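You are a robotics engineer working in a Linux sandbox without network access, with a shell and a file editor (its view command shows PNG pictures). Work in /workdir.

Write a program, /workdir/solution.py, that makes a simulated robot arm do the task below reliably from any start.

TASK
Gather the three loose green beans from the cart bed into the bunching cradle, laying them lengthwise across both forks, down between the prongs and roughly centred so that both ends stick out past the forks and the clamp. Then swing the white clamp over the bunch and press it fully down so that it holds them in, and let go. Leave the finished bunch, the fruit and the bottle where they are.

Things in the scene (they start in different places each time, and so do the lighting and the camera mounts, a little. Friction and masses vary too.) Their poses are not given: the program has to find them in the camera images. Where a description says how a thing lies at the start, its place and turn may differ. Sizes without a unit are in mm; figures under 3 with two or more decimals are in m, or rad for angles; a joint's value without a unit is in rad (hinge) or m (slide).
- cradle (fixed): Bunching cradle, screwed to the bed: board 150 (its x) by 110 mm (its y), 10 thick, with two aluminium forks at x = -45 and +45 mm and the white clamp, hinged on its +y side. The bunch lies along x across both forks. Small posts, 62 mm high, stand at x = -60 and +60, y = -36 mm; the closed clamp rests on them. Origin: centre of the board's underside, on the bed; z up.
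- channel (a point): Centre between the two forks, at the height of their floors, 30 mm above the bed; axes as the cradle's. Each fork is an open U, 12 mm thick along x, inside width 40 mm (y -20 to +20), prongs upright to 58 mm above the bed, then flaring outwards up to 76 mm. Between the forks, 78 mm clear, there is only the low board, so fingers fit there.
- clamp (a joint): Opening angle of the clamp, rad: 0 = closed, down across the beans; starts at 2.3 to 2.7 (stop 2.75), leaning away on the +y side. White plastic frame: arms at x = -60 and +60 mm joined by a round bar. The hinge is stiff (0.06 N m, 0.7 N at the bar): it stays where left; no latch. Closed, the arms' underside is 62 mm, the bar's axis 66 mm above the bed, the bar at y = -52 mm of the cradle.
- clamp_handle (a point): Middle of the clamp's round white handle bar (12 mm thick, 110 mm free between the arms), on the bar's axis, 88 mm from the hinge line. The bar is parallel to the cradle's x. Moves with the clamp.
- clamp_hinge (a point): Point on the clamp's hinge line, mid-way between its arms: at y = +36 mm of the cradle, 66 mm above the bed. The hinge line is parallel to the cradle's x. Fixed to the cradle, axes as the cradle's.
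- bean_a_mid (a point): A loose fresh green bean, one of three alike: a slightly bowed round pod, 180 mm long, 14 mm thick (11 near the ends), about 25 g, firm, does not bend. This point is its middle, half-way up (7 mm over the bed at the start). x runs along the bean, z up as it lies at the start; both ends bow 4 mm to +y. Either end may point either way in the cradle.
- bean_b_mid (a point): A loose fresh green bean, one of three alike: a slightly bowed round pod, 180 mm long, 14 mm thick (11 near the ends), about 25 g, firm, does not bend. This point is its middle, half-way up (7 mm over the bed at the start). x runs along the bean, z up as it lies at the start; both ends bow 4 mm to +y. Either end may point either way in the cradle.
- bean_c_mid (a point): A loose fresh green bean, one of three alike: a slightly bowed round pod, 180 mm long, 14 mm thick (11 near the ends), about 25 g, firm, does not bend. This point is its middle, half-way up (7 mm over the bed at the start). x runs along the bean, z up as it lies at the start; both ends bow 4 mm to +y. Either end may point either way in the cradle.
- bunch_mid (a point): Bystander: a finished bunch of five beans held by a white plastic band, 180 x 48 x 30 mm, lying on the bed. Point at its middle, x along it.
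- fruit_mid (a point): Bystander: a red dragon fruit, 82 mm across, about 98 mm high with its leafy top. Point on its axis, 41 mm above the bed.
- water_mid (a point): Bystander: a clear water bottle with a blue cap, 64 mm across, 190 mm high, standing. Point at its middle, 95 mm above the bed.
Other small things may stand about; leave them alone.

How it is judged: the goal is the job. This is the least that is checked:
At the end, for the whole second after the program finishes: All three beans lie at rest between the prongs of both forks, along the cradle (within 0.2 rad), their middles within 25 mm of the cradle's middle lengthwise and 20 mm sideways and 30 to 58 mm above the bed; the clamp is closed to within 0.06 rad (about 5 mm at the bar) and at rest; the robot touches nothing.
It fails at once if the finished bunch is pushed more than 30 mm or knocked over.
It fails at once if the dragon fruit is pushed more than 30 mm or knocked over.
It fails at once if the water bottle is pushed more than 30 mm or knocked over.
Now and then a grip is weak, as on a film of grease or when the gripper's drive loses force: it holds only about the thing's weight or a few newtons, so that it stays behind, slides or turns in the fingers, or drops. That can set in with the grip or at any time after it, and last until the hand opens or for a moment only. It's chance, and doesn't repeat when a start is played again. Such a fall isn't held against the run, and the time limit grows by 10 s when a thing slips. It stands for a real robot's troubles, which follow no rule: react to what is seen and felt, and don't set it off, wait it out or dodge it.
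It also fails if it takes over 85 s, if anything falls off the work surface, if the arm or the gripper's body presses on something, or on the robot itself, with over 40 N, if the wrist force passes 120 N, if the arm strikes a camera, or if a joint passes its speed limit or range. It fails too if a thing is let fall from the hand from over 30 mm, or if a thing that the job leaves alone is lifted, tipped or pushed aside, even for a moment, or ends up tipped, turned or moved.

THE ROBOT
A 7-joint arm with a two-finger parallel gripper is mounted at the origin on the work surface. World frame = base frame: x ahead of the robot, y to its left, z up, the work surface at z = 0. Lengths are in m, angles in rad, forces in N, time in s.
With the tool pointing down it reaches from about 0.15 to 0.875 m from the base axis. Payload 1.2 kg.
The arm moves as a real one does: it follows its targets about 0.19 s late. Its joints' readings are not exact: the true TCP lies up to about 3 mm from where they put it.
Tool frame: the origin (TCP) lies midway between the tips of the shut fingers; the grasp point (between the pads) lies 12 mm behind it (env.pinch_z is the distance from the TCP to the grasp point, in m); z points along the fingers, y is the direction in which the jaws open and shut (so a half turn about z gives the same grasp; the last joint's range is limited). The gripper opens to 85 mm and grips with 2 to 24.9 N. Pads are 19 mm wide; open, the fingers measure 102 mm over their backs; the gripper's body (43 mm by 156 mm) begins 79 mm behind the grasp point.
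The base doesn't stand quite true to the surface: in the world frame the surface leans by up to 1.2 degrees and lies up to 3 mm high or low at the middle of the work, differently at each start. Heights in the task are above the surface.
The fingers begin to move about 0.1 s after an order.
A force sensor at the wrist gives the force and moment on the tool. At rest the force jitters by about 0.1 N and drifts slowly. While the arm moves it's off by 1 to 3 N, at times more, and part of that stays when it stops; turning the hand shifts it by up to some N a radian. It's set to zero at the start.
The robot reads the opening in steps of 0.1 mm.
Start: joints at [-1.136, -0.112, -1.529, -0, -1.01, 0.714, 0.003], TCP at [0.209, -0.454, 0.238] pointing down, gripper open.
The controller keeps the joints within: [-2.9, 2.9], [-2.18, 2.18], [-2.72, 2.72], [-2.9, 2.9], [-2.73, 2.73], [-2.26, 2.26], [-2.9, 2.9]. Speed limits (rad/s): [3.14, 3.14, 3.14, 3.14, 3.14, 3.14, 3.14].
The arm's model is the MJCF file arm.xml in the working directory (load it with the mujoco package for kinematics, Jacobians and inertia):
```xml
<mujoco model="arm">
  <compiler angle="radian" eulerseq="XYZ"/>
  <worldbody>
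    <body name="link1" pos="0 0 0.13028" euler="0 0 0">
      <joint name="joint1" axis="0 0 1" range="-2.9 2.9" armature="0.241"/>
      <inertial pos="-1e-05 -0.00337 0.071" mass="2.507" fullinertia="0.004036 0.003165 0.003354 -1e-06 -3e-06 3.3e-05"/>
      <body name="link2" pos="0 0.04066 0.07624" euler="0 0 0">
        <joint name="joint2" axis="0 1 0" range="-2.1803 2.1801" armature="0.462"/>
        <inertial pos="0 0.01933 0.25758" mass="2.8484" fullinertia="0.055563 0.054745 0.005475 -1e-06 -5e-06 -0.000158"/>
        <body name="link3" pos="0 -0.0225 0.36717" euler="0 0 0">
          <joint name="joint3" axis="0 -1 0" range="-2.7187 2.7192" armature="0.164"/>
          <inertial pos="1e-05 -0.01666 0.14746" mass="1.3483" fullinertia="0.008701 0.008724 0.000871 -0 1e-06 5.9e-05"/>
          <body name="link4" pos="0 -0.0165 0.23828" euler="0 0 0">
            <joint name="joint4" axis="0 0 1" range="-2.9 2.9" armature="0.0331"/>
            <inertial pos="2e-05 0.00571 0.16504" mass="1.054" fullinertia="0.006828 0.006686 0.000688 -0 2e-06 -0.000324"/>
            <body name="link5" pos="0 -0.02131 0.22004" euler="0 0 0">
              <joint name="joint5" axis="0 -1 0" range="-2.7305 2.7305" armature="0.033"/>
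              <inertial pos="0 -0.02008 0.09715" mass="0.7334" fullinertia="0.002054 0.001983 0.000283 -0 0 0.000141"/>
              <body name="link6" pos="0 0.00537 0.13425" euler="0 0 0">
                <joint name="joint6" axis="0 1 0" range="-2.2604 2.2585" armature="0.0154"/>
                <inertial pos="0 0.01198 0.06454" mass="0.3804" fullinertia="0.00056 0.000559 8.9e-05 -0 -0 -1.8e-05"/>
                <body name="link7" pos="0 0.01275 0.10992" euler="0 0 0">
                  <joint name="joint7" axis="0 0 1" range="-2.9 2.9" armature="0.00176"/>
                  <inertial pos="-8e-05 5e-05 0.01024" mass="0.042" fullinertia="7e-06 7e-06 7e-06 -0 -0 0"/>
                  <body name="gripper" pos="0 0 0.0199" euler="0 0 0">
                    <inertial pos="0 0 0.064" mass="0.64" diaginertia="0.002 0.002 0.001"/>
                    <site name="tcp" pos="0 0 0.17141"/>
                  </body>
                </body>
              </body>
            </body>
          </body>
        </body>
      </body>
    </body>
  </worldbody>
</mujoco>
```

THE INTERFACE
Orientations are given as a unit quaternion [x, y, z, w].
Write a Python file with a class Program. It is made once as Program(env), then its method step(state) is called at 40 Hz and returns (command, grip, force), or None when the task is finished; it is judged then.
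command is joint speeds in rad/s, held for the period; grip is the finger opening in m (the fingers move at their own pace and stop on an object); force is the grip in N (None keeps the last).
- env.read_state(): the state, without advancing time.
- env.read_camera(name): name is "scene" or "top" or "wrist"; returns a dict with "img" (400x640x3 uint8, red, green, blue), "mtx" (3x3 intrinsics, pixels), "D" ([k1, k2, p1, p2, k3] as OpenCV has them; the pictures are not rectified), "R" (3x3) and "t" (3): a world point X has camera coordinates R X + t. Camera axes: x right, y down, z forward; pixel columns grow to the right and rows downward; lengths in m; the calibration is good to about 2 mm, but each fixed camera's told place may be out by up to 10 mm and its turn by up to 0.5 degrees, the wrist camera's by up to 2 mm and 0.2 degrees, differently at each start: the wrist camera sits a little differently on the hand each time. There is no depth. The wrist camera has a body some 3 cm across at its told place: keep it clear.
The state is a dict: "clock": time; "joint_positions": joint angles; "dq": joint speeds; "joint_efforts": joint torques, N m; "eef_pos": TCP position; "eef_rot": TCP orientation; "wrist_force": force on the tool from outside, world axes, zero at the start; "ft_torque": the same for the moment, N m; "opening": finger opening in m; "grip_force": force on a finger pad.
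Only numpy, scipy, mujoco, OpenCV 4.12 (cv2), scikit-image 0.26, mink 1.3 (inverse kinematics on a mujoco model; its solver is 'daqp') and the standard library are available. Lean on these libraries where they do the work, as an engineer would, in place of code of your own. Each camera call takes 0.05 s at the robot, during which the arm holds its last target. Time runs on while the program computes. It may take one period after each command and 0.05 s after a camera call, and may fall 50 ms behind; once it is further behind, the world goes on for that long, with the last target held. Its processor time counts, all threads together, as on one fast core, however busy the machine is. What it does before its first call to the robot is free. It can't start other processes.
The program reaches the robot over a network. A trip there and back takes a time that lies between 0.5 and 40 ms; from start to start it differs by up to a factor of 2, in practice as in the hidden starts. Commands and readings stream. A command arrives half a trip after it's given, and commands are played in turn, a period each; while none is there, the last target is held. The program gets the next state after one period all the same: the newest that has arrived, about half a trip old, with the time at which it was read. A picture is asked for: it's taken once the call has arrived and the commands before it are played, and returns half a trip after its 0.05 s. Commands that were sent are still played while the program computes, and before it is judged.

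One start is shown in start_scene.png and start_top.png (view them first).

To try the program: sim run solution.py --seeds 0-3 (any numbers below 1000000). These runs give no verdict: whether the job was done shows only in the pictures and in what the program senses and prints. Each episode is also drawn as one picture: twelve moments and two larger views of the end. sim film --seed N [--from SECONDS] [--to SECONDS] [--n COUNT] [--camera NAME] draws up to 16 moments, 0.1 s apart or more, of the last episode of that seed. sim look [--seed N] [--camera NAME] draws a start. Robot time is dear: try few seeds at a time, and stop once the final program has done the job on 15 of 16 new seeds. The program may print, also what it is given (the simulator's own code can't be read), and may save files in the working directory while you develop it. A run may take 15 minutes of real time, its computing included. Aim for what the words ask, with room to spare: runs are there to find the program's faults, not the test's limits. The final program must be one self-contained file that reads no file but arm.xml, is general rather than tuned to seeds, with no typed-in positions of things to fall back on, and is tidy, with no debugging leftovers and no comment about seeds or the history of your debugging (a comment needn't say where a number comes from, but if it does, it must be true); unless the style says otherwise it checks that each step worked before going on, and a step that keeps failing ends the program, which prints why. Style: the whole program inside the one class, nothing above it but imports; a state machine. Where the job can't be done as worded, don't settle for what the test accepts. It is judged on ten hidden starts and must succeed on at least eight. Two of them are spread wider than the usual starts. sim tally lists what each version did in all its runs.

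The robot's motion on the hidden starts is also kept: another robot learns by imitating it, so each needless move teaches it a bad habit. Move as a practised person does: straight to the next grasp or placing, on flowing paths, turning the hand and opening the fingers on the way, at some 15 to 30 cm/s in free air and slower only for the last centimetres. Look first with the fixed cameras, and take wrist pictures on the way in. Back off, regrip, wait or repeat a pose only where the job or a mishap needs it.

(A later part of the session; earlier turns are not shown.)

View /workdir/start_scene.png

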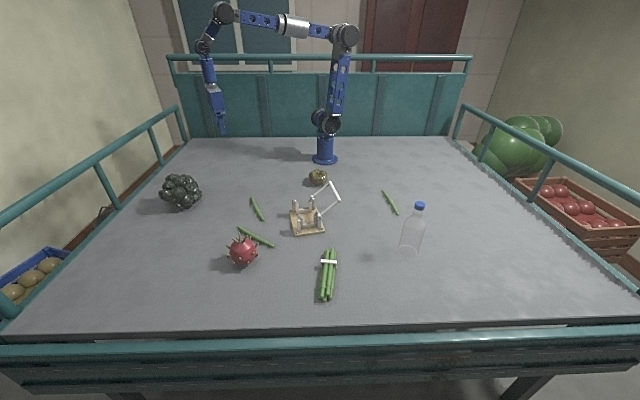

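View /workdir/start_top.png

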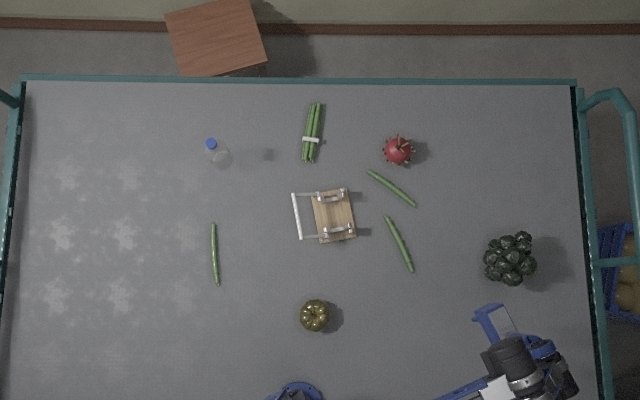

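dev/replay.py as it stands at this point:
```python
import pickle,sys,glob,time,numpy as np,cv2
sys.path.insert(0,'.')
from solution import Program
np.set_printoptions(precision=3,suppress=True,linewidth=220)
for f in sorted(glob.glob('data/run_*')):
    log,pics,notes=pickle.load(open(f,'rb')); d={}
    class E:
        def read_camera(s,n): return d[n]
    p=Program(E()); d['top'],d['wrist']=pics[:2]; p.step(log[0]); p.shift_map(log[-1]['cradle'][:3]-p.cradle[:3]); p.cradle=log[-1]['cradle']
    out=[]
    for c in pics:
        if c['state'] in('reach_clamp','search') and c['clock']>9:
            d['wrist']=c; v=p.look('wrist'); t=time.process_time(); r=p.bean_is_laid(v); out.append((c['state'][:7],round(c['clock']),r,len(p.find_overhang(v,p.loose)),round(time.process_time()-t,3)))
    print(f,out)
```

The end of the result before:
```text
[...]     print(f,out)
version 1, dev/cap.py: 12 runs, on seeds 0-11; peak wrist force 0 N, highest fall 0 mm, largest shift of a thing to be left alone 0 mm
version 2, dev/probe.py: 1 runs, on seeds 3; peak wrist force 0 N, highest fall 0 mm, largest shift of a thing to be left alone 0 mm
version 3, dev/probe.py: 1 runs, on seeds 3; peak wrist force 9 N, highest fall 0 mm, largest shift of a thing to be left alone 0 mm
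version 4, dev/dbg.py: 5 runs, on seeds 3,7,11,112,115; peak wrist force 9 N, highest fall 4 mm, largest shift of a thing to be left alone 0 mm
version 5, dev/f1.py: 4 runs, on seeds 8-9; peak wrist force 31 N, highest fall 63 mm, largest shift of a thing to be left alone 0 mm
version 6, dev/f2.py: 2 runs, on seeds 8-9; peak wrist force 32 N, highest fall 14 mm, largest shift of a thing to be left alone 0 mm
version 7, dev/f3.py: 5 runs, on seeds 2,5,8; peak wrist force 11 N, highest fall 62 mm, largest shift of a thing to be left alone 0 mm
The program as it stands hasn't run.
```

```bash
cd /workdir && sed -n 365,665p solution.py
```

```bash
cd /workdir && sed -n 665,950p solution.py
```

```bash
cd /workdir && sed -i 's/len(p.find_overhang(v,p.loose))/p.find_overhang(v,p.loose) is not None/' dev/replay.py && OMP_NUM_THREADS=1 python dev/replay.py
```

```text
        return "carry" if self.refine_hold(view) else self.setback("the bean slipped out", "search")

    def set_aside(self):
        """Puts down a bean that cannot enter the cradle as it is held."""
        self.setbacks["regrasp"] += 1
        if self.setbacks["regrasp"] >= self.TRIES:
            return self.fail("the bean cannot be held in a way that fits the cradle")
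        spot, goal = self.choose_free_spot()
        self.aim_at(spot)
        self.travel(goal, self.UP, 0.06, self.obstacles(), self.held)
        self.guard = self.dropped
        while self.time < self.end_time() + self.LAG and self.load[2] < self.BUMP:
            yield
        self.halt(relax=True)
        self.guard = None
        yield from self.open_fingers(self.OPEN)
        self.held = None
        return "reach_bean"

    # ----------------------------------------------------------------- guards

    def dropped(self):
        if self.sensed["opening"] < self.EMPTY:
            return self.setback("the bean slipped out", "search")

    def landed(self, within, following):
        """The hand has touched down a little before the planned depth."""
        near = self.time > self.end_time() - 0.5 and self.distance_to(self.goal()) < within
        if near and self.load[2] > self.TOUCH:
            self.halt(relax=True)
            return following

    def bumped(self, remedy):
        if self.distance_to(self.origin) > 0.005 and np.linalg.norm(self.load) > self.BUMP:
            self.halt(relax=True)
            return self.setback("the hand met something", remedy)

    def bar_lost(self):
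        if self.sensed["opening"] < self.EMPTY:
            return self.setback("the bar slipped out", "back_off")
        if np.linalg.norm(self.load) > 2.5 * self.BUMP:
            self.halt(relax=True)
            return self.setback("the clamp jams", "back_off")

    def feel(self):
        """Smooths the wrist force and takes off the sensor's offset, learnt in free air."""
        force = self.sensed["wrist_force"]
        if self.strokes and min(self.distance_to(self.origin), self.distance_to(self.goal())) > 0.03:
            self.rest_force += 0.06 * np.clip(force - self.rest_force, -2.0, 2.0)
        self.load += 0.6 * (force - self.rest_force - self.load)

    # ----------------------------------------------------------------- motion

    def start_arm(self):
        """At rest the readings lie a few mrad off the controller's target."""
        joints = self.sensed["joint_positions"]
        at_start = np.allclose(joints, self.START_JOINTS, atol=0.015)
        self.arm.update(self.START_JOINTS if at_start else joints)
        tcp = self.arm.get_transform_frame_to_world("tcp", "site")
        hand = Rotation.from_matrix(tcp.rotation().as_matrix() @ self.HAND_TO_TOOL)
        self.origin = self.home = np.r_[tcp.translation(), hand.as_euler("ZXY")]

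    def joint_speeds(self):
        self.time += self.pace * self.DT
        pose = self.target()
        turn = mink.SO3.from_matrix(self.frame(pose) @ self.HAND_TO_TOOL)
        self.tcp_task.set_target(mink.SE3.from_rotation_and_translation(turn, pose[:3]))
        # The forearm stays unrolled, and joints 3 and 5 straighten together.
        self.posture_task.set_target(self.START_JOINTS * self.arm.q[2] / self.START_JOINTS[2])
        speeds = mink.solve_ik(self.arm, [self.tcp_task, self.posture_task], self.DT, "daqp",
                               damping=1e-6, limits=self.limits)
        # The move is slowed where it would drive a joint too fast.
        fastest = np.abs(speeds).max() / self.JOINT_SPEED
        self.pace = np.clip(self.pace / max(fastest, 0.92), 0.2, self.top_pace)
        speeds /= max(1.0, fastest / 1.3)
        self.arm.integrate_inplace(speeds, self.DT)
        return speeds

    @staticmethod
    def frame(pose):
        return Rotation.from_euler("ZXY", pose[..., 3:6]).as_matrix()

    def hand_pose(self):
        hand = Rotation.from_quat(self.sensed["eef_rot"]) * Rotation.from_matrix(self.HAND_TO_TOOL)
        angles = hand.as_euler("ZXY")
        angles[0] += 2 * np.pi * np.round((self.target()[3] - angles[0]) / (2 * np.pi))
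        return np.r_[self.sensed["eef_pos"], angles]

    def distance_to(self, pose):
        return np.linalg.norm(self.sensed["eef_pos"] - pose[:3])

    @staticmethod
    def progress(times, start, duration):
        share = np.clip((times - start) / duration, 0.0, 1.0)
        return share * share * (3 - 2 * share)

    def trace(self, origin, strokes, times):
        """A move is a sum of overlapping strokes (start, duration, change)."""
        times = np.asarray(times)[..., None]
        return origin + sum(self.progress(times, start, span) * change for start, span, change in strokes)

    def target(self):
        return self.trace(self.origin, self.strokes, self.time)

    def goal(self):
        return self.origin + sum(change for _, _, change in self.strokes)

    def end_time(self):
        return max((start + span for start, span, _ in self.strokes), default=self.time - self.LAG)

    def steer(self, goal, duration):
        """Bends the move under way towards a new goal."""
        self.strokes.append((self.time, duration, goal - self.goal()))

    def halt(self, relax=False):
        """Stops the target where it is or, relaxing, where the hand is."""
        self.origin = self.hand_pose() if relax else self.target()
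        self.strokes = []

    def until(self, moment):
        while self.time < moment:
            yield

    def pause(self, duration):
        yield from self.until(self.time + duration)

    def arrive(self):
        yield from self.until(self.end_time() + 0.05)
        patience = self.time + 0.3
        while self.time < patience and self.distance_to(self.goal()) > 0.003:
            yield

    def rise(self, height):
        goal = self.goal()
        lift = max(self.cradle[2] + height - goal[2], 0.0)
        self.steer(goal + np.r_[lift * self.UP, 0, 0, 0], 0.3 + lift / self.SPEED)
        yield from self.arrive()

    def look_from_both_sides(self, thing):
        self.opening = 0.085
        self.guard = lambda: self.bumped("search")
        views = []
        for station in sorted(self.stations(thing, [-0.06, 0.06]), key=self.distance_to):
            self.travel(station, self.UP, 0.0, self.obstacles())
            yield from self.arrive()
            views.append(self.look("wrist"))
        return views

    def close_fingers(self, force):
        self.opening, self.force = 0.0, force
        patience = self.time + 1.0
        while self.time < patience and self.sensed["opening"] > self.EMPTY:
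            if self.sensed["opening"] < 0.016 and self.sensed["grip_force"] > 0.5 * force:
                return
            if self.sensed["opening"] < 0.016:
                patience = min(patience, self.time + 0.2)
            yield

    def open_fingers(self, opening):
        """Waits only until the pads have come free."""
        self.opening, free = opening, min(self.sensed["opening"] + 0.002, opening - 0.002)
        patience = self.time + 0.6
        while self.time < patience and self.sensed["opening"] < free:
            yield

    # --------------------------------------------------------------- planning

    def travel(self, goal, approach, run_in, spheres, bean=None):
        """Starts the quickest clear move of the form lift, cross over, come down.

        Returns the times at which the crossing and the whole move end.
        """
        self.halt()
        start = self.origin
        in_cradle = np.all(np.abs(self.cradle_coordinates(start[:3])[:2]) < (0.04, 0.03))
        depart = self.UP if in_cradle else self.frame(start)[:, 2]
        lowest = self.cradle[2] + (0.10 if in_cradle else 0.06)
        sidesteps = [np.zeros(3)]
        if not in_cradle:
            sidesteps += [reach * np.array([np.cos(way), np.sin(way), 0.0])
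                          for reach, way in product((0.05, 0.11), np.arange(6) * np.pi / 3)]
        plans = []
        for height, early, late, sidestep in product(lowest + np.arange(9) * 0.03, (0.25, 0.7), (0.45, 0.2), sidesteps):
            lift = depart * max(height - start[2], 0.0) / depart[2] + sidestep
            drop = approach * max((height - goal[2]) / approach[2], run_in)
            cross = goal - start + np.r_[drop - lift, 0, 0, 0]
            lift_time = 0.3 + np.linalg.norm(lift) / self.SPEED if lift.any() else 1e-3
            cross_time = 0.25 + max(np.linalg.norm(cross[:3]) / self.SPEED / 1.1,
                                    np.linalg.norm(cross[3:]) / self.TURN_RATE)
            drop_time = 0.55 + np.linalg.norm(drop) / self.SPEED
            overhead = early * lift_time + cross_time
            drop_start = max(overhead - late * drop_time, 0.8 * lift_time)
            strokes = [(0.0, lift_time, np.r_[lift, 0, 0, 0]),
                       (early * lift_time, cross_time, cross),
                       (drop_start, drop_time, np.r_[-drop, 0, 0, 0])]
            duration = max(drop_start + drop_time, overhead)
            plans.append((duration + 2 * height + 10 * np.linalg.norm(sidestep), overhead, strokes))
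        plans.sort(key=lambda plan: plan[0])

        opening = 2 * self.BEAN_R if bean is not None else self.NARROW
        allowed = np.minimum(self.gaps(np.array([start, goal]), opening, spheres, bean).min(0), 0.003)
        best = None
        for cost, overhead, strokes in plans[:300]:
            if best and cost > best[0]:
                break
            times = np.arange(0.0, overhead, 0.07)
            poses = self.trace(start, strokes, times)
            margin = 0.05 * np.linalg.norm(np.gradient(poses[:, :2], 0.07, axis=0), axis=1)
            gaps = (self.gaps(poses, opening, spheres, bean) - margin[:, None]).min(0)
            cost += 300 * np.maximum(allowed - gaps - 0.002, 0.0).max() + 30 * self.overreach(poses, 0.93).max()
            if best is None or cost < best[0]:
                best = cost, overhead, strokes
        self.strokes = [(self.time + begin, span, change) for begin, span, change in best[2]]
        return self.time + best[1], self.end_time()

    def gaps(self, poses, opening, spheres, bean=None):
        """Distance from the hand, and the bean in it, to each sphere at each pose."""
        boxes = [((0, 0, 0.131), (0.024, 0.078, 0.040)),  # body
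                 ((0, 0, 0.260), (0.036, 0.040, 0.090)),  # wrist
                 ((0.062, 0, 0.152), (0.040, 0.018, 0.018))]  # camera
        for side in (-1, 1):
            boxes += [((0, side * (opening + self.FINGER) / 2, 0.015), (self.PAD_HALF, self.FINGER / 2, 0.015)),
                      ((0, side * (opening / 2 + 0.007), 0.060), (0.012, 0.007, 0.031))]
        offsets = (spheres[None, :, :3] - poses[:, None, :3]).astype(np.float32)
        local = offsets @ self.frame(poses).astype(np.float32)
        pose, sphere = np.nonzero(np.hypot(local[..., 0], local[..., 1]) < 0.14 + spheres[:, 3])
        near = np.ascontiguousarray(local[pose, sphere].T)

        def distance(points, centre, half):
            beyond = np.abs(points - np.float32(centre)[:, None]) - np.float32(half)[:, None]
            return np.sqrt((np.maximum(beyond, 0) ** 2).sum(0)) + np.minimum(beyond.max(0), 0)

        nearest = np.min([distance(near, *box) for box in boxes], axis=0)
        if bean is not None:
            turn = Rotation.from_euler("ZY", bean[3:5]).as_matrix()
            along = distance(turn.T @ (near - bean[:3, None]), (0, 0, 0), (self.BEAN_END, 0, 0))
            nearest = np.minimum(nearest, along - self.BEAN_R)
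        gaps = np.full(local.shape[:2], 0.03)
        gaps[pose, sphere] = nearest - spheres[sphere, 3]
        return gaps

    def obstacles(self, clamp=True):
        """Everything the hand must keep off, as rows of x, y, z, radius."""
        def rod(start, end, radius):
            count = int(np.linalg.norm(np.subtract(end, start)) / (1.8 * radius)) + 2
            return np.c_[np.linspace(start, end, count), np.full(count, radius)]

        parts = []
        for sx, sy in product((-1, 1), repeat=2):
            flip = np.array([sx, sy, 1, 1])
            parts += [flip * rod((0.045, 0.0, 0.024), (0.045, 0.025, 0.024), 0.006),  # fork
                      flip * rod((0.045, 0.0255, 0.034), (0.045, 0.0255, 0.056), 0.0055),
                      flip * rod((0.045, 0.029, 0.064), (0.045, 0.035, 0.072), 0.0055),
                      flip * rod((0.06, 0.036, 0.03), (0.06, 0.036, 0.06), 0.007),  # post
                      flip * rod((0.008, 0.047, 0.002), (0.067, 0.047, 0.002), 0.008),  # board's rim
                      flip * rod((0.067, 0.008, 0.002), (0.067, 0.034, 0.002), 0.008)]
        if clamp:
            bar, side = self.bar_centre(self.clamp), np.array([0.06, 0.0, 0.0])
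            parts += [rod(bar - side, bar + side, 0.009),
                      rod(self.HINGE - side, bar - side, 0.008), rod(self.HINGE + side, bar + side, 0.008)]
        spheres = np.vstack(parts)
        spheres[:, :3] = self.cradle_points(self.cradle, spheres[:, :3])
        beans = [np.c_[self.bean_points(bean, np.linspace(-self.BEAN_END, self.BEAN_END, 12)), np.full(12, 0.009)]
                 for bean in self.loose]
        return np.vstack([spheres, self.bystanders, *beans])

    def headings(self, yaw, position):
        """The hand yaws along a line that the last joint can reach."""
        azimuth = np.arctan2(position[1], position[0])
        options = yaw + np.pi * np.arange(-3, 4)
        return options[np.abs(options - azimuth) < 2.55]

    def stations(self, thing, offsets):
        """Hand poses, offset sideways, from which the wrist camera sees a long thing whole."""
        headings = self.headings(thing[3], thing)
        heading = headings[np.argmin(np.abs(headings - self.goal()[3]))]
        above = np.r_[thing[:2], self.cradle[2] + 0.22, heading]
        points = self.cradle_points(above, np.array([(0.0, offset, 0.0) for offset in offsets]))
        return [np.r_[point, heading, 0.0, 0.0] for point in points]

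    def crowding(self, poses, directions, opening, spheres, margin):
        """How far the hand comes inside a margin, at the poses or on its way in."""
        gaps = [self.gaps(poses + np.c_[back * directions, np.zeros((len(poses), 3))], opening, spheres).min(1)
                for back in (0.0, 0.025, 0.055)]
        return np.maximum(margin - np.min(gaps, axis=0), 0.0) + self.overreach(poses, 0.86)

    def overreach(self, poses, reach):
        """By how much joint 6 would lie too far from the shoulder."""
        wrist = poses[:, :3] + 0.301 * self.frame(poses)[..., 2] - 0.207 * self.UP
        return np.maximum(np.linalg.norm(wrist, axis=1) - reach, 0.0)

    def grasp_pose(self, along, heading, lean):
        """The hand pose that pinches the bean, leaning along it."""
        half_turns = np.round((heading - self.bean[3]) / np.pi)
        pitch = self.bean[4] * (-1) ** half_turns + lean
        point = self.bean_points(self.bean, np.array([along]))[0]
        point[2] += self.PAD_HALF * abs(np.sin(lean)) - self.BEAN_DEPTH
        return np.r_[point, self.bean[3] + np.pi * half_turns, 0.0, pitch]

    def choose_grasp(self):
        """Upright and in the middle if there is room, else as near that as may be."""
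```

```text
        """Upright and in the middle if there is room, else as near that as may be."""
        spheres, yaw_now = self.obstacles(), self.goal()[3]
        if self.laid:
            laid = np.array(list(product(np.linspace(-0.085, 0.085, 13), (-0.012, 0.0, 0.012), (0.039,))))
            spheres = np.r_[spheres, np.c_[self.cradle_points(self.cradle, laid), np.full(len(laid), 0.007)]]
        headings = self.headings(self.bean[3], self.bean)
        at_cradle = self.headings(self.cradle[3], self.cradle)
        for alongs, leans in ((self.holds[:1], self.LEANS[:1]), (self.holds, self.LEANS)):
            grasps = np.array(list(product(alongs, headings, leans)))
            poses = np.array([self.grasp_pose(*grasp) for grasp in grasps])
            crowding = self.crowding(poses, self.frame(poses)[..., 2], self.NARROW, spheres, 0.006)
            along, heading, lean = grasps.T
            turning = np.abs(heading - yaw_now) + np.abs(heading[:, None] - at_cradle).min(1)
            over_fork = along * np.cos(heading - self.bean[3]) + 0.045 * np.tan(lean)
            regrasp = (np.abs(along) > 0.03) | (np.abs(over_fork) > 0.03)
            cost = 800 * crowding + 0.2 * turning + 25 * np.abs(along) + 2 * np.abs(lean) + 3 * regrasp
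            if crowding[cost.argmin()] == 0.0:
                break
        return grasps[cost.argmin()]

    def laying_pose(self, point, heading, roll):
        """The hand pose that holds the bean level, its supported part at the point."""
        pose = np.r_[point, heading - self.held[3], roll, -self.held[4]]
        pose[:3] -= self.frame(pose) @ self.bean_points(self.held, np.array([-self.FORK, self.FORK])).mean(0)
        return pose

    def place_pose(self, along, heading, roll):
        """Two beans go side by side on the forks' floors, the third between them."""
        slot = (self.SLOT, -np.copysign(self.SLOT, self.first_y), 0.0)[min(self.laid, 2)]
        point = self.cradle_points(self.cradle, np.array([[along, slot, self.FLOOR + self.BEAN_R + 0.002]]))[0]
        half_turns = np.round((heading - self.cradle[3]) / np.pi)
        pose = self.laying_pose(point, self.cradle[3] + np.pi * half_turns, roll)
        finger_fits = abs(self.first_y - slot) > 2 * self.BEAN_R + self.FINGER - 0.001
        if self.laid >= 2 or (self.laid == 1 and not finger_fits):
            tips = self.PAD_HALF * abs(np.sin(pose[5])) + (self.BEAN_R + self.FINGER) * abs(np.sin(roll))
            pose[2] = max(pose[2], self.cradle[2] + self.FLOOR + 2 * self.BEAN_R + 0.003 + tips)
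        return pose

    def choose_stance(self):
        """Where along the cradle, and how tilted, the hand lays the bean; None if it can't."""
        stances = np.array(list(product((0.0, -0.007, 0.007, -0.014, 0.014),
                                        self.headings(self.cradle[3], self.cradle),
                                        (0.0, -0.12, 0.12, -0.25, 0.25))))
        poses = np.array([self.place_pose(*stance) for stance in stances])
        crowding = self.crowding(poses, np.tile(self.UP, (len(poses), 1)), 0.019, self.obstacles(), 0.005)
        along, heading, roll = stances.T
        brushing = np.maximum(-self.gaps(poses, 0.019, self.bystanders, self.held).min(1), 0.0)
        best = np.argmin(400 * (crowding + brushing) + 50 * np.abs(along) + 2 * np.abs(roll)
                         + 0.3 * np.abs(heading - self.goal()[3]))
        offset, pitch = abs(self.held[0]), abs(self.held[4])
        held_square = offset < 0.008 and pitch < 0.1
        fits = crowding[best] < 0.005 and offset < 0.04 and pitch < 0.7
        return stances[best] if held_square or fits else None

    def choose_free_spot(self):
        """A nearby place on the bed with room for the hand: the bean's pose and the hand's."""
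        here, spheres = self.goal(), self.obstacles()
        heading = here[3] + self.held[3]
        turn = np.clip(np.arctan2(here[1], here[0]) - heading, -1.2, 1.2)
        spots = np.array([(here[0] + reach * np.cos(way), here[1] + reach * np.sin(way), self.cradle[2] + self.BEAN_R,
                           heading + share * turn, 0.0, 0.0)
                          for reach, way, share in product(np.arange(1, 6) * 0.05, np.arange(10) * np.pi / 5, (0, 1))])
        radius = np.linalg.norm(spots[:, :2], axis=1)
        bearing = np.abs(spots[:, 3] - np.arctan2(spots[:, 1], spots[:, 0]))
        spots = spots[(radius < 0.75) & (spots[:, 0] > 0.25) & (bearing < 2.4)]
        poses = np.array([self.laying_pose(spot[:3], spot[3], 0.0) for spot in spots])
        poses[:, 5] = np.clip(poses[:, 5], -0.8, 0.8)
        room = np.minimum(self.gaps(poses, self.OPEN, spheres, self.held).min(1),
                          self.gaps(spots, self.OPEN, spheres, np.zeros(6)).min(1))
        detour = np.linalg.norm(spots[:, None, :2] - np.array([here[:2], self.cradle[:2]]), axis=2) @ (1.0, 0.5)
        best = np.argmin(20 * (np.maximum(0.02 - room, 0.0) + self.overreach(poses, 0.87)) + detour)
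        return spots[best], poses[best]

    def bar_pose(self, angle, along, yaw, roll):
        pose = np.r_[self.cradle_points(self.cradle, self.bar_centre(angle)[None] + (along, 0, 0))[0], yaw, roll, 0.0]
        pose[:3] -= self.BAR_DEPTH * self.frame(pose)[:, 2]
        return pose

    def choose_bar_grasp(self):
        grasps = np.array(list(product((0.0, -0.02, 0.02, -0.035, 0.035), self.headings(self.cradle[3], self.cradle),
                                       (0.0, -0.25, 0.25, -0.5, 0.5))))
        poses = np.array([self.bar_pose(self.clamp, *grasp) for grasp in grasps])
        crowding = self.crowding(poses, self.frame(poses)[..., 2], self.BAR_OPEN, self.obstacles(clamp=False), 0.008)
        closed = np.array([self.bar_pose(0.0, along, yaw, 0.0) for along, yaw, _ in grasps])
        crowding += self.crowding(closed, np.tile(self.UP, (len(closed), 1)), 0.02, self.bystanders, 0.008)
        along, yaw, roll = grasps.T
        return grasps[np.argmin(400 * crowding + 10 * np.abs(along) + 2 * np.abs(roll)
                                + 0.5 * np.abs(yaw - self.goal()[3]))]

    # --------------------------------------------------------------- geometry

    @staticmethod
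    def cradle_points(cradle, local):
        cos, sin = np.cos(cradle[..., 3:4]), np.sin(cradle[..., 3:4])
        x, y, z = np.moveaxis(local, -1, 0)
        return cradle[..., None, :3] + np.stack([cos * x - sin * y, sin * x + cos * y, 0 * cos + z], -1)

    def cradle_coordinates(self, point):
        return Rotation.from_euler("z", -self.cradle[3]).apply(point - self.cradle[:3])

    def bar_centre(self, angle):
        return self.HINGE + self.CLAMP_ARM * np.stack([0 * angle, -np.cos(angle), np.sin(angle)], -1)

    def bean_points(self, bean, along, across=0.0):
        """Points on, or beside, a bean's bowed axis."""
        yaw, pitch, bow = bean[..., 3:4], bean[..., 4:5], bean[..., 5:6]
        ahead, aside = along * np.cos(pitch), bow * (along / self.BEAN_END) ** 2 + across
        return bean[..., None, :3] + np.stack([ahead * np.cos(yaw) - aside * np.sin(yaw),
                                               ahead * np.sin(yaw) + aside * np.cos(yaw),
                                               -along * np.sin(pitch)], -1)

    def bean_in_frame(self, bean, pose):
        """The bean's pose in the hand frame, pointing towards the camera."""
        frame = self.frame(pose)
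        axis = frame.T @ Rotation.from_euler("ZY", bean[3:5]).apply([1.0, 0.0, 0.0])
        sense = np.sign(axis[0])
        return np.r_[frame.T @ (bean[:3] - pose[:3]), 0.0, -np.arcsin(sense * axis[2]), sense * bean[5]]

    # An outline is a set of points on a thing's edges or axes, each with a
    # second point in the direction of the edge (the thing lies to its left)
    # and the radius by which the surface stands off.

    def bean_outline(self, bean):
        side = np.array([0.0, 0.012, 0.024, 0.036, 0.048, 0.066, 0.073, 0.080])
        side = np.r_[-side[:0:-1], side]
        round_end = np.array([-0.9, -0.6, -0.35, 0.35, 0.6, 0.9])
        along = np.r_[side, np.full(len(round_end), self.BEAN_END)]
        heading = np.r_[0 * side, np.pi / 2 + round_end]
        along, heading = np.r_[along, -along], np.r_[heading, heading + np.pi]
        ahead = self.bean_points(bean, along + 1e-3 * np.cos(heading), 1e-3 * np.sin(heading))
        return self.bean_points(bean, along), ahead, np.where(np.abs(along) < 0.06, self.BEAN_R, 0.0055)

    def board_outline(self, cradle, eye):
        """The board's outline: its lower edge where a side faces the eye, else the upper."""
        corners = np.array([(0.075, -0.055), (0.075, 0.055), (-0.075, 0.055), (-0.075, -0.055)])
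        start = np.repeat(corners, 14, axis=0)
        edge = np.repeat(np.roll(corners, -1, axis=0) - corners, 14, axis=0)
        rim = start + edge * np.tile(np.linspace(0.06, 0.94, 14), 4)[:, None]
        sight = eye[:2] - rim
        height = np.where(edge[:, 1] * sight[:, 0] - edge[:, 0] * sight[:, 1] > 0, 0.0, 0.010)
        return (self.cradle_points(cradle, np.c_[rim, height]),
                self.cradle_points(cradle, np.c_[rim + 0.01 * edge, height]), np.zeros(len(rim)))

    # ----------------------------------------------------------------- vision

    def look(self, name):
        """A picture, split into colour strengths relative to the grey bed."""
        shot = self.env.read_camera(name)
        lab = cv2.cvtColor(cv2.GaussianBlur(shot["img"], (3, 3), 0), cv2.COLOR_RGB2LAB)
        grey = np.median(lab[::10, ::10], axis=(0, 1)).astype(np.float32)
        light, red, yellow = (channel - level for channel, level in zip(cv2.split(lab), grey))
        turn = np.asarray(shot["R"])
        eye = -turn.T @ shot["t"]
        eye = eye + {"wrist": turn.T @ self.mount_error, "top": self.top_error}.get(name, 0.0)
        return SimpleNamespace(
            turn=turn, eye=eye, mtx=np.asarray(shot["mtx"]), distortion=np.asarray(shot["D"], float),
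            red=red, yellow=yellow, blue=yellow / -10,
            white=np.where(yellow < 12, (light + 4 * yellow) / 70, np.float32(0)),
            green=np.minimum(-red, yellow) / 12,
            wood=(yellow + 1.3 * np.minimum(red, 0) - np.maximum(red - 10, 0)) / 12)

    @staticmethod
    def project(view, points):
        local = (points - view.eye) @ view.turn.T
        depth = np.maximum(local[..., 2], 1e-3)
        x, y = local[..., 0] / depth, local[..., 1] / depth
        k1, k2, p1, p2, k3 = view.distortion
        r2 = np.minimum(x * x + y * y, 3.0)
        radial = 1 + r2 * (k1 + r2 * (k2 + r2 * k3))
        u = x * radial + 2 * p1 * x * y + p2 * (r2 + 2 * x * x)
        v = y * radial + 2 * p2 * x * y + p1 * (r2 + 2 * y * y)
        return view.mtx[0, 0] * u + view.mtx[0, 2], view.mtx[1, 1] * v + view.mtx[1, 2]

    @staticmethod
    def rays(view, pixels):
        flat = cv2.undistortPoints(np.asarray(pixels, float).reshape(-1, 1, 2), view.mtx, view.distortion)[:, 0]
        return np.c_[flat, np.ones(len(flat))] @ view.turn

    def sample(self, view, image, points, unseen=np.nan):
        u, v = self.project(view, points)
        return cv2.remap(image, np.float32(u), np.float32(v), cv2.INTER_LINEAR, borderValue=unseen)

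    @staticmethod
    def outward(view, points, ahead):
        normals = np.cross(points - view.eye, ahead - points)
        return normals / np.linalg.norm(normals, axis=-1, keepdims=True)

    def contrast(self, view, image, outline, gap):
        """How well each of several outlines encloses the colour."""
        points, ahead, radii = outline
        normals = self.outward(view, points, ahead)
        inner, outer = (np.clip(self.sample(view, image, points + normals * (radii + step)[:, None]), -1.0, 1.3)
                        for step in (-gap, gap))
        return np.nan_to_num(inner - outer).mean(-1)

    @staticmethod
    def best_match(score, guess, spread, rounds=8, breadth=12):
        found = differential_evolution(lambda poses: -score(poses.T), np.c_[guess - spread, guess + spread],
                                       x0=guess, popsize=breadth, maxiter=rounds, tol=0, recombination=0.9,
                                       polish=False, vectorized=True, updating="deferred", seed=0)
        return found.x

    def find_edges(self, view, image, outline, reach):
        """The colour's edge near each outline point, as a plane through the camera."""
        points, ahead, radii = outline
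        normals = self.outward(view, points, ahead)
        steps = np.linspace(-reach, reach, 21)
        probes = points[:, None] + normals[:, None] * (radii[:, None] + steps)[..., None]
        profile = self.sample(view, image, probes)
        fall = np.nan_to_num(np.maximum(-np.diff(profile), 0.0)) ** 2
        offsets = fall @ (steps[1:] + steps[:-1]) / 2 / (fall.sum(1) + 1e-9)
        hidden = self.sample(view, view.blue, probes[:, -1:])[:, 0] > 0.4
        if image is not view.green:
            hidden |= self.sample(view, view.green, probes[:, -1:])[:, 0] > 0.4
        valid = (profile[:, :8].max(1) - profile[:, -1] > 0.5) & np.isfinite(profile).all(1) & ~hidden
        edge = points + normals * (radii + offsets)[:, None]
        normals = self.outward(view, edge, edge + ahead - points)
        return SimpleNamespace(valid=valid, normals=normals[valid], levels=normals[valid] @ view.eye - radii[valid])

    def fit(self, view, image, outline, guess, prior, sigma, earlier=(), reaches=(0.005, 0.003)):
        """Fits a pose to the edges in this view and in earlier ones.

        Returns the pose, this view's edges and the share of the outline that they confirm.
        """
        def misfit(pose, edges):
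            return (edges.normals * edges.outline(pose)[0][edges.valid]).sum(1) - edges.levels

        def residuals(change):
            pose = prior + sigma * change
            return np.concatenate([change, *(misfit(pose, edges) / 0.001 for edges in (*earlier, latest))])

        for reach in reaches:
            latest = self.find_edges(view, image, outline(guess), reach)
            latest.outline = outline
            change = least_squares(residuals, (guess - prior) / sigma, loss="cauchy", x_scale="jac",
                                   ftol=1e-3, max_nfev=8).x
            guess = prior + sigma * change
        return guess, latest, np.sum(np.abs(misfit(guess, latest)) < 0.3 * reaches[-1] + 0.0005) / len(latest.valid)

    def calibrate_mount(self):
        """Corrects the wrist camera's place from where it sees the fingertips."""
        self.mount_error = np.zeros(3)
        view, hand = self.look("wrist"), self.hand_pose()
        frame = self.frame(hand)
        view.turn, view.eye = view.turn @ frame, frame.T @ (view.eye - hand[:3])
        span = self.sensed["opening"] + self.TIP_SPAN
        tips = []
        for side in (-0.5, 0.5):
            centre = np.array(self.project(view, self.TIP_MARK + (0, side * span, 0)))
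            patch = cv2.resize(cv2.getRectSubPix(view.blue, (50, 40), tuple(centre)), None, fx=4, fy=4)
            blue = np.argwhere(patch >= 0.45 * max(np.percentile(patch, 97), 0.0))
            if len(blue):
                tip = blue[blue[:, 0] < blue[:, 0].min() + 32].mean(0)[::-1]
                tips.append(centre + (tip + 0.5) / 4 - (25, 20))
        error = np.zeros(3)
        if len(tips) == 2:
            rays = self.rays(view, tips)
            error = self.TIP_MARK - view.eye - rays.mean(0) * span / abs(rays[1, 1] - rays[0, 1])
        if np.linalg.norm(error) > 0.004:
            error = np.zeros(3)
        self.mount, self.mount_error = (view.turn, view.eye + error), view.turn @ error

    def bed_map(self, view, image, unseen=0.0):
        """The image as it would look from straight above, on the map's grid."""
        height = self.BEAN_R + (0.0 if self.cradle is None else self.cradle[2])
        x, y = np.meshgrid(self.MAP_X[::8], self.MAP_Y[::8], indexing="ij")
        coarse = np.float32(np.dstack(self.project(view, np.dstack([x, y, np.full_like(x, height)]))))
        pixels = cv2.warpAffine(coarse, np.diag([8.0, 8.0, 0.0])[:2], (len(self.MAP_Y), len(self.MAP_X)),
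                                borderValue=(-1e3, -1e3))
        return cv2.remap(np.clip(image, 0.0, 1.0), pixels, None, cv2.INTER_LINEAR, borderValue=unseen), height

    def best_box(self, bed, height, length, width):
        """The rectangle that the map's colour fills best: pose and score."""
        pad = int(length / self.CELL)
        centres = np.argwhere(cv2.dilate(np.uint8(bed > 0.6), np.ones((2, 2))))
        if not len(centres):
            return None, 0.0
        padded = np.pad(bed, pad)
        along = np.linspace(-0.47, 0.47, 11) * length
        inside = np.array(list(product(along, np.linspace(-0.4, 0.4, 1 + 2 * int(width > 0.02)) * width
                                       * (width > 0.02))))
        around = np.array([*product(along[::2], (-width / 2 - 0.009, width / 2 + 0.009)),
                           *product((-length / 2 - 0.009, length / 2 + 0.009), (-0.3 * width, 0.3 * width))])
        yaws = np.linspace(-np.pi / 2, np.pi / 2, 48, endpoint=False)
        cos, sin = np.cos(yaws)[:, None], np.sin(yaws)[:, None]
        cells = (centres + pad) @ (padded.shape[1], 1)
```

```text
data/run_13838.pkl [('search', 19, True, False, 0.01), ('search', 26, False, False, 0.006), ('search', 29, False, False, 0.007)]
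data/run_13839.pkl [('search', 16, True, False, 0.008), ('search', 23, False, False, 0.006), ('search', 25, False, False, 0.007), ('reach_c', 29, True, False, 0.008), ('reach_c', 30, True, False, 0.007)]
data/run_20172.pkl [('search', 19, True, False, 0.008), ('search', 25, False, True, 0.008), ('reach_c', 26, False, True, 0.007)]
data/run_20173.pkl [('search', 16, True, False, 0.01), ('search', 23, False, False, 0.007), ('search', 33, False, False, 0.006), ('reach_c', 38, True, False, 0.008), ('reach_c', 38, True, False, 0.01)]
data/run_25898.pkl [('reach_c', 20, True, False, 0.009), ('reach_c', 20, False, True, 0.007), ('reach_c', 24, False, True, 0.007)]
data/run_25900.pkl [('search', 13, False, True, 0.008), ('reach_c', 32, True, False, 0.007), ('reach_c', 32, True, False, 0.008), ('reach_c', 35, True, False, 0.007)]
data/run_32499.pkl [('search', 19, False, True, 0.006), ('search', 25, False, True, 0.006), ('search', 31, False, True, 0.007), ('search', 37, False, True, 0.007), ('search', 44, False, True, 0.006), ('search', 49, False, True, 0.007)]
data/run_32502.pkl [('search', 19, True, False, 0.008), ('reach_c', 31, True, False, 0.008)]
data/run_32503.pkl [('search', 18, True, False, 0.009), ('reach_c', 19, True, False, 0.007)]
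data/run_5184.pkl [('reach_c', 19, True, False, 0.008), ('reach_c', 19, True, False, 0.007)]
data/run_6386.pkl [('reach_c', 20, True, False, 0.009), ('reach_c', 20, True, False, 0.007)]
data/run_6388.pkl [('reach_c', 27, True, False, 0.009), ('reach_c', 28, True, False, 0.009)]
data/run_6389.pkl [('reach_c', 20, True, False, 0.009), ('reach_c', 21, True, False, 0.007)]
data/run_6390.pkl [('reach_c', 23, True, False, 0.008), ('reach_c', 23, True, False, 0.008)]
data/run_6857.pkl [('search', 19, False, True, 0.008), ('reach_c', 31, True, False, 0.009)]
data/run_6858.pkl [('search', 19, False, True, 0.008), ('search', 25, True, False, 0.009), ('reach_c', 31, True, False, 0.007)]
```

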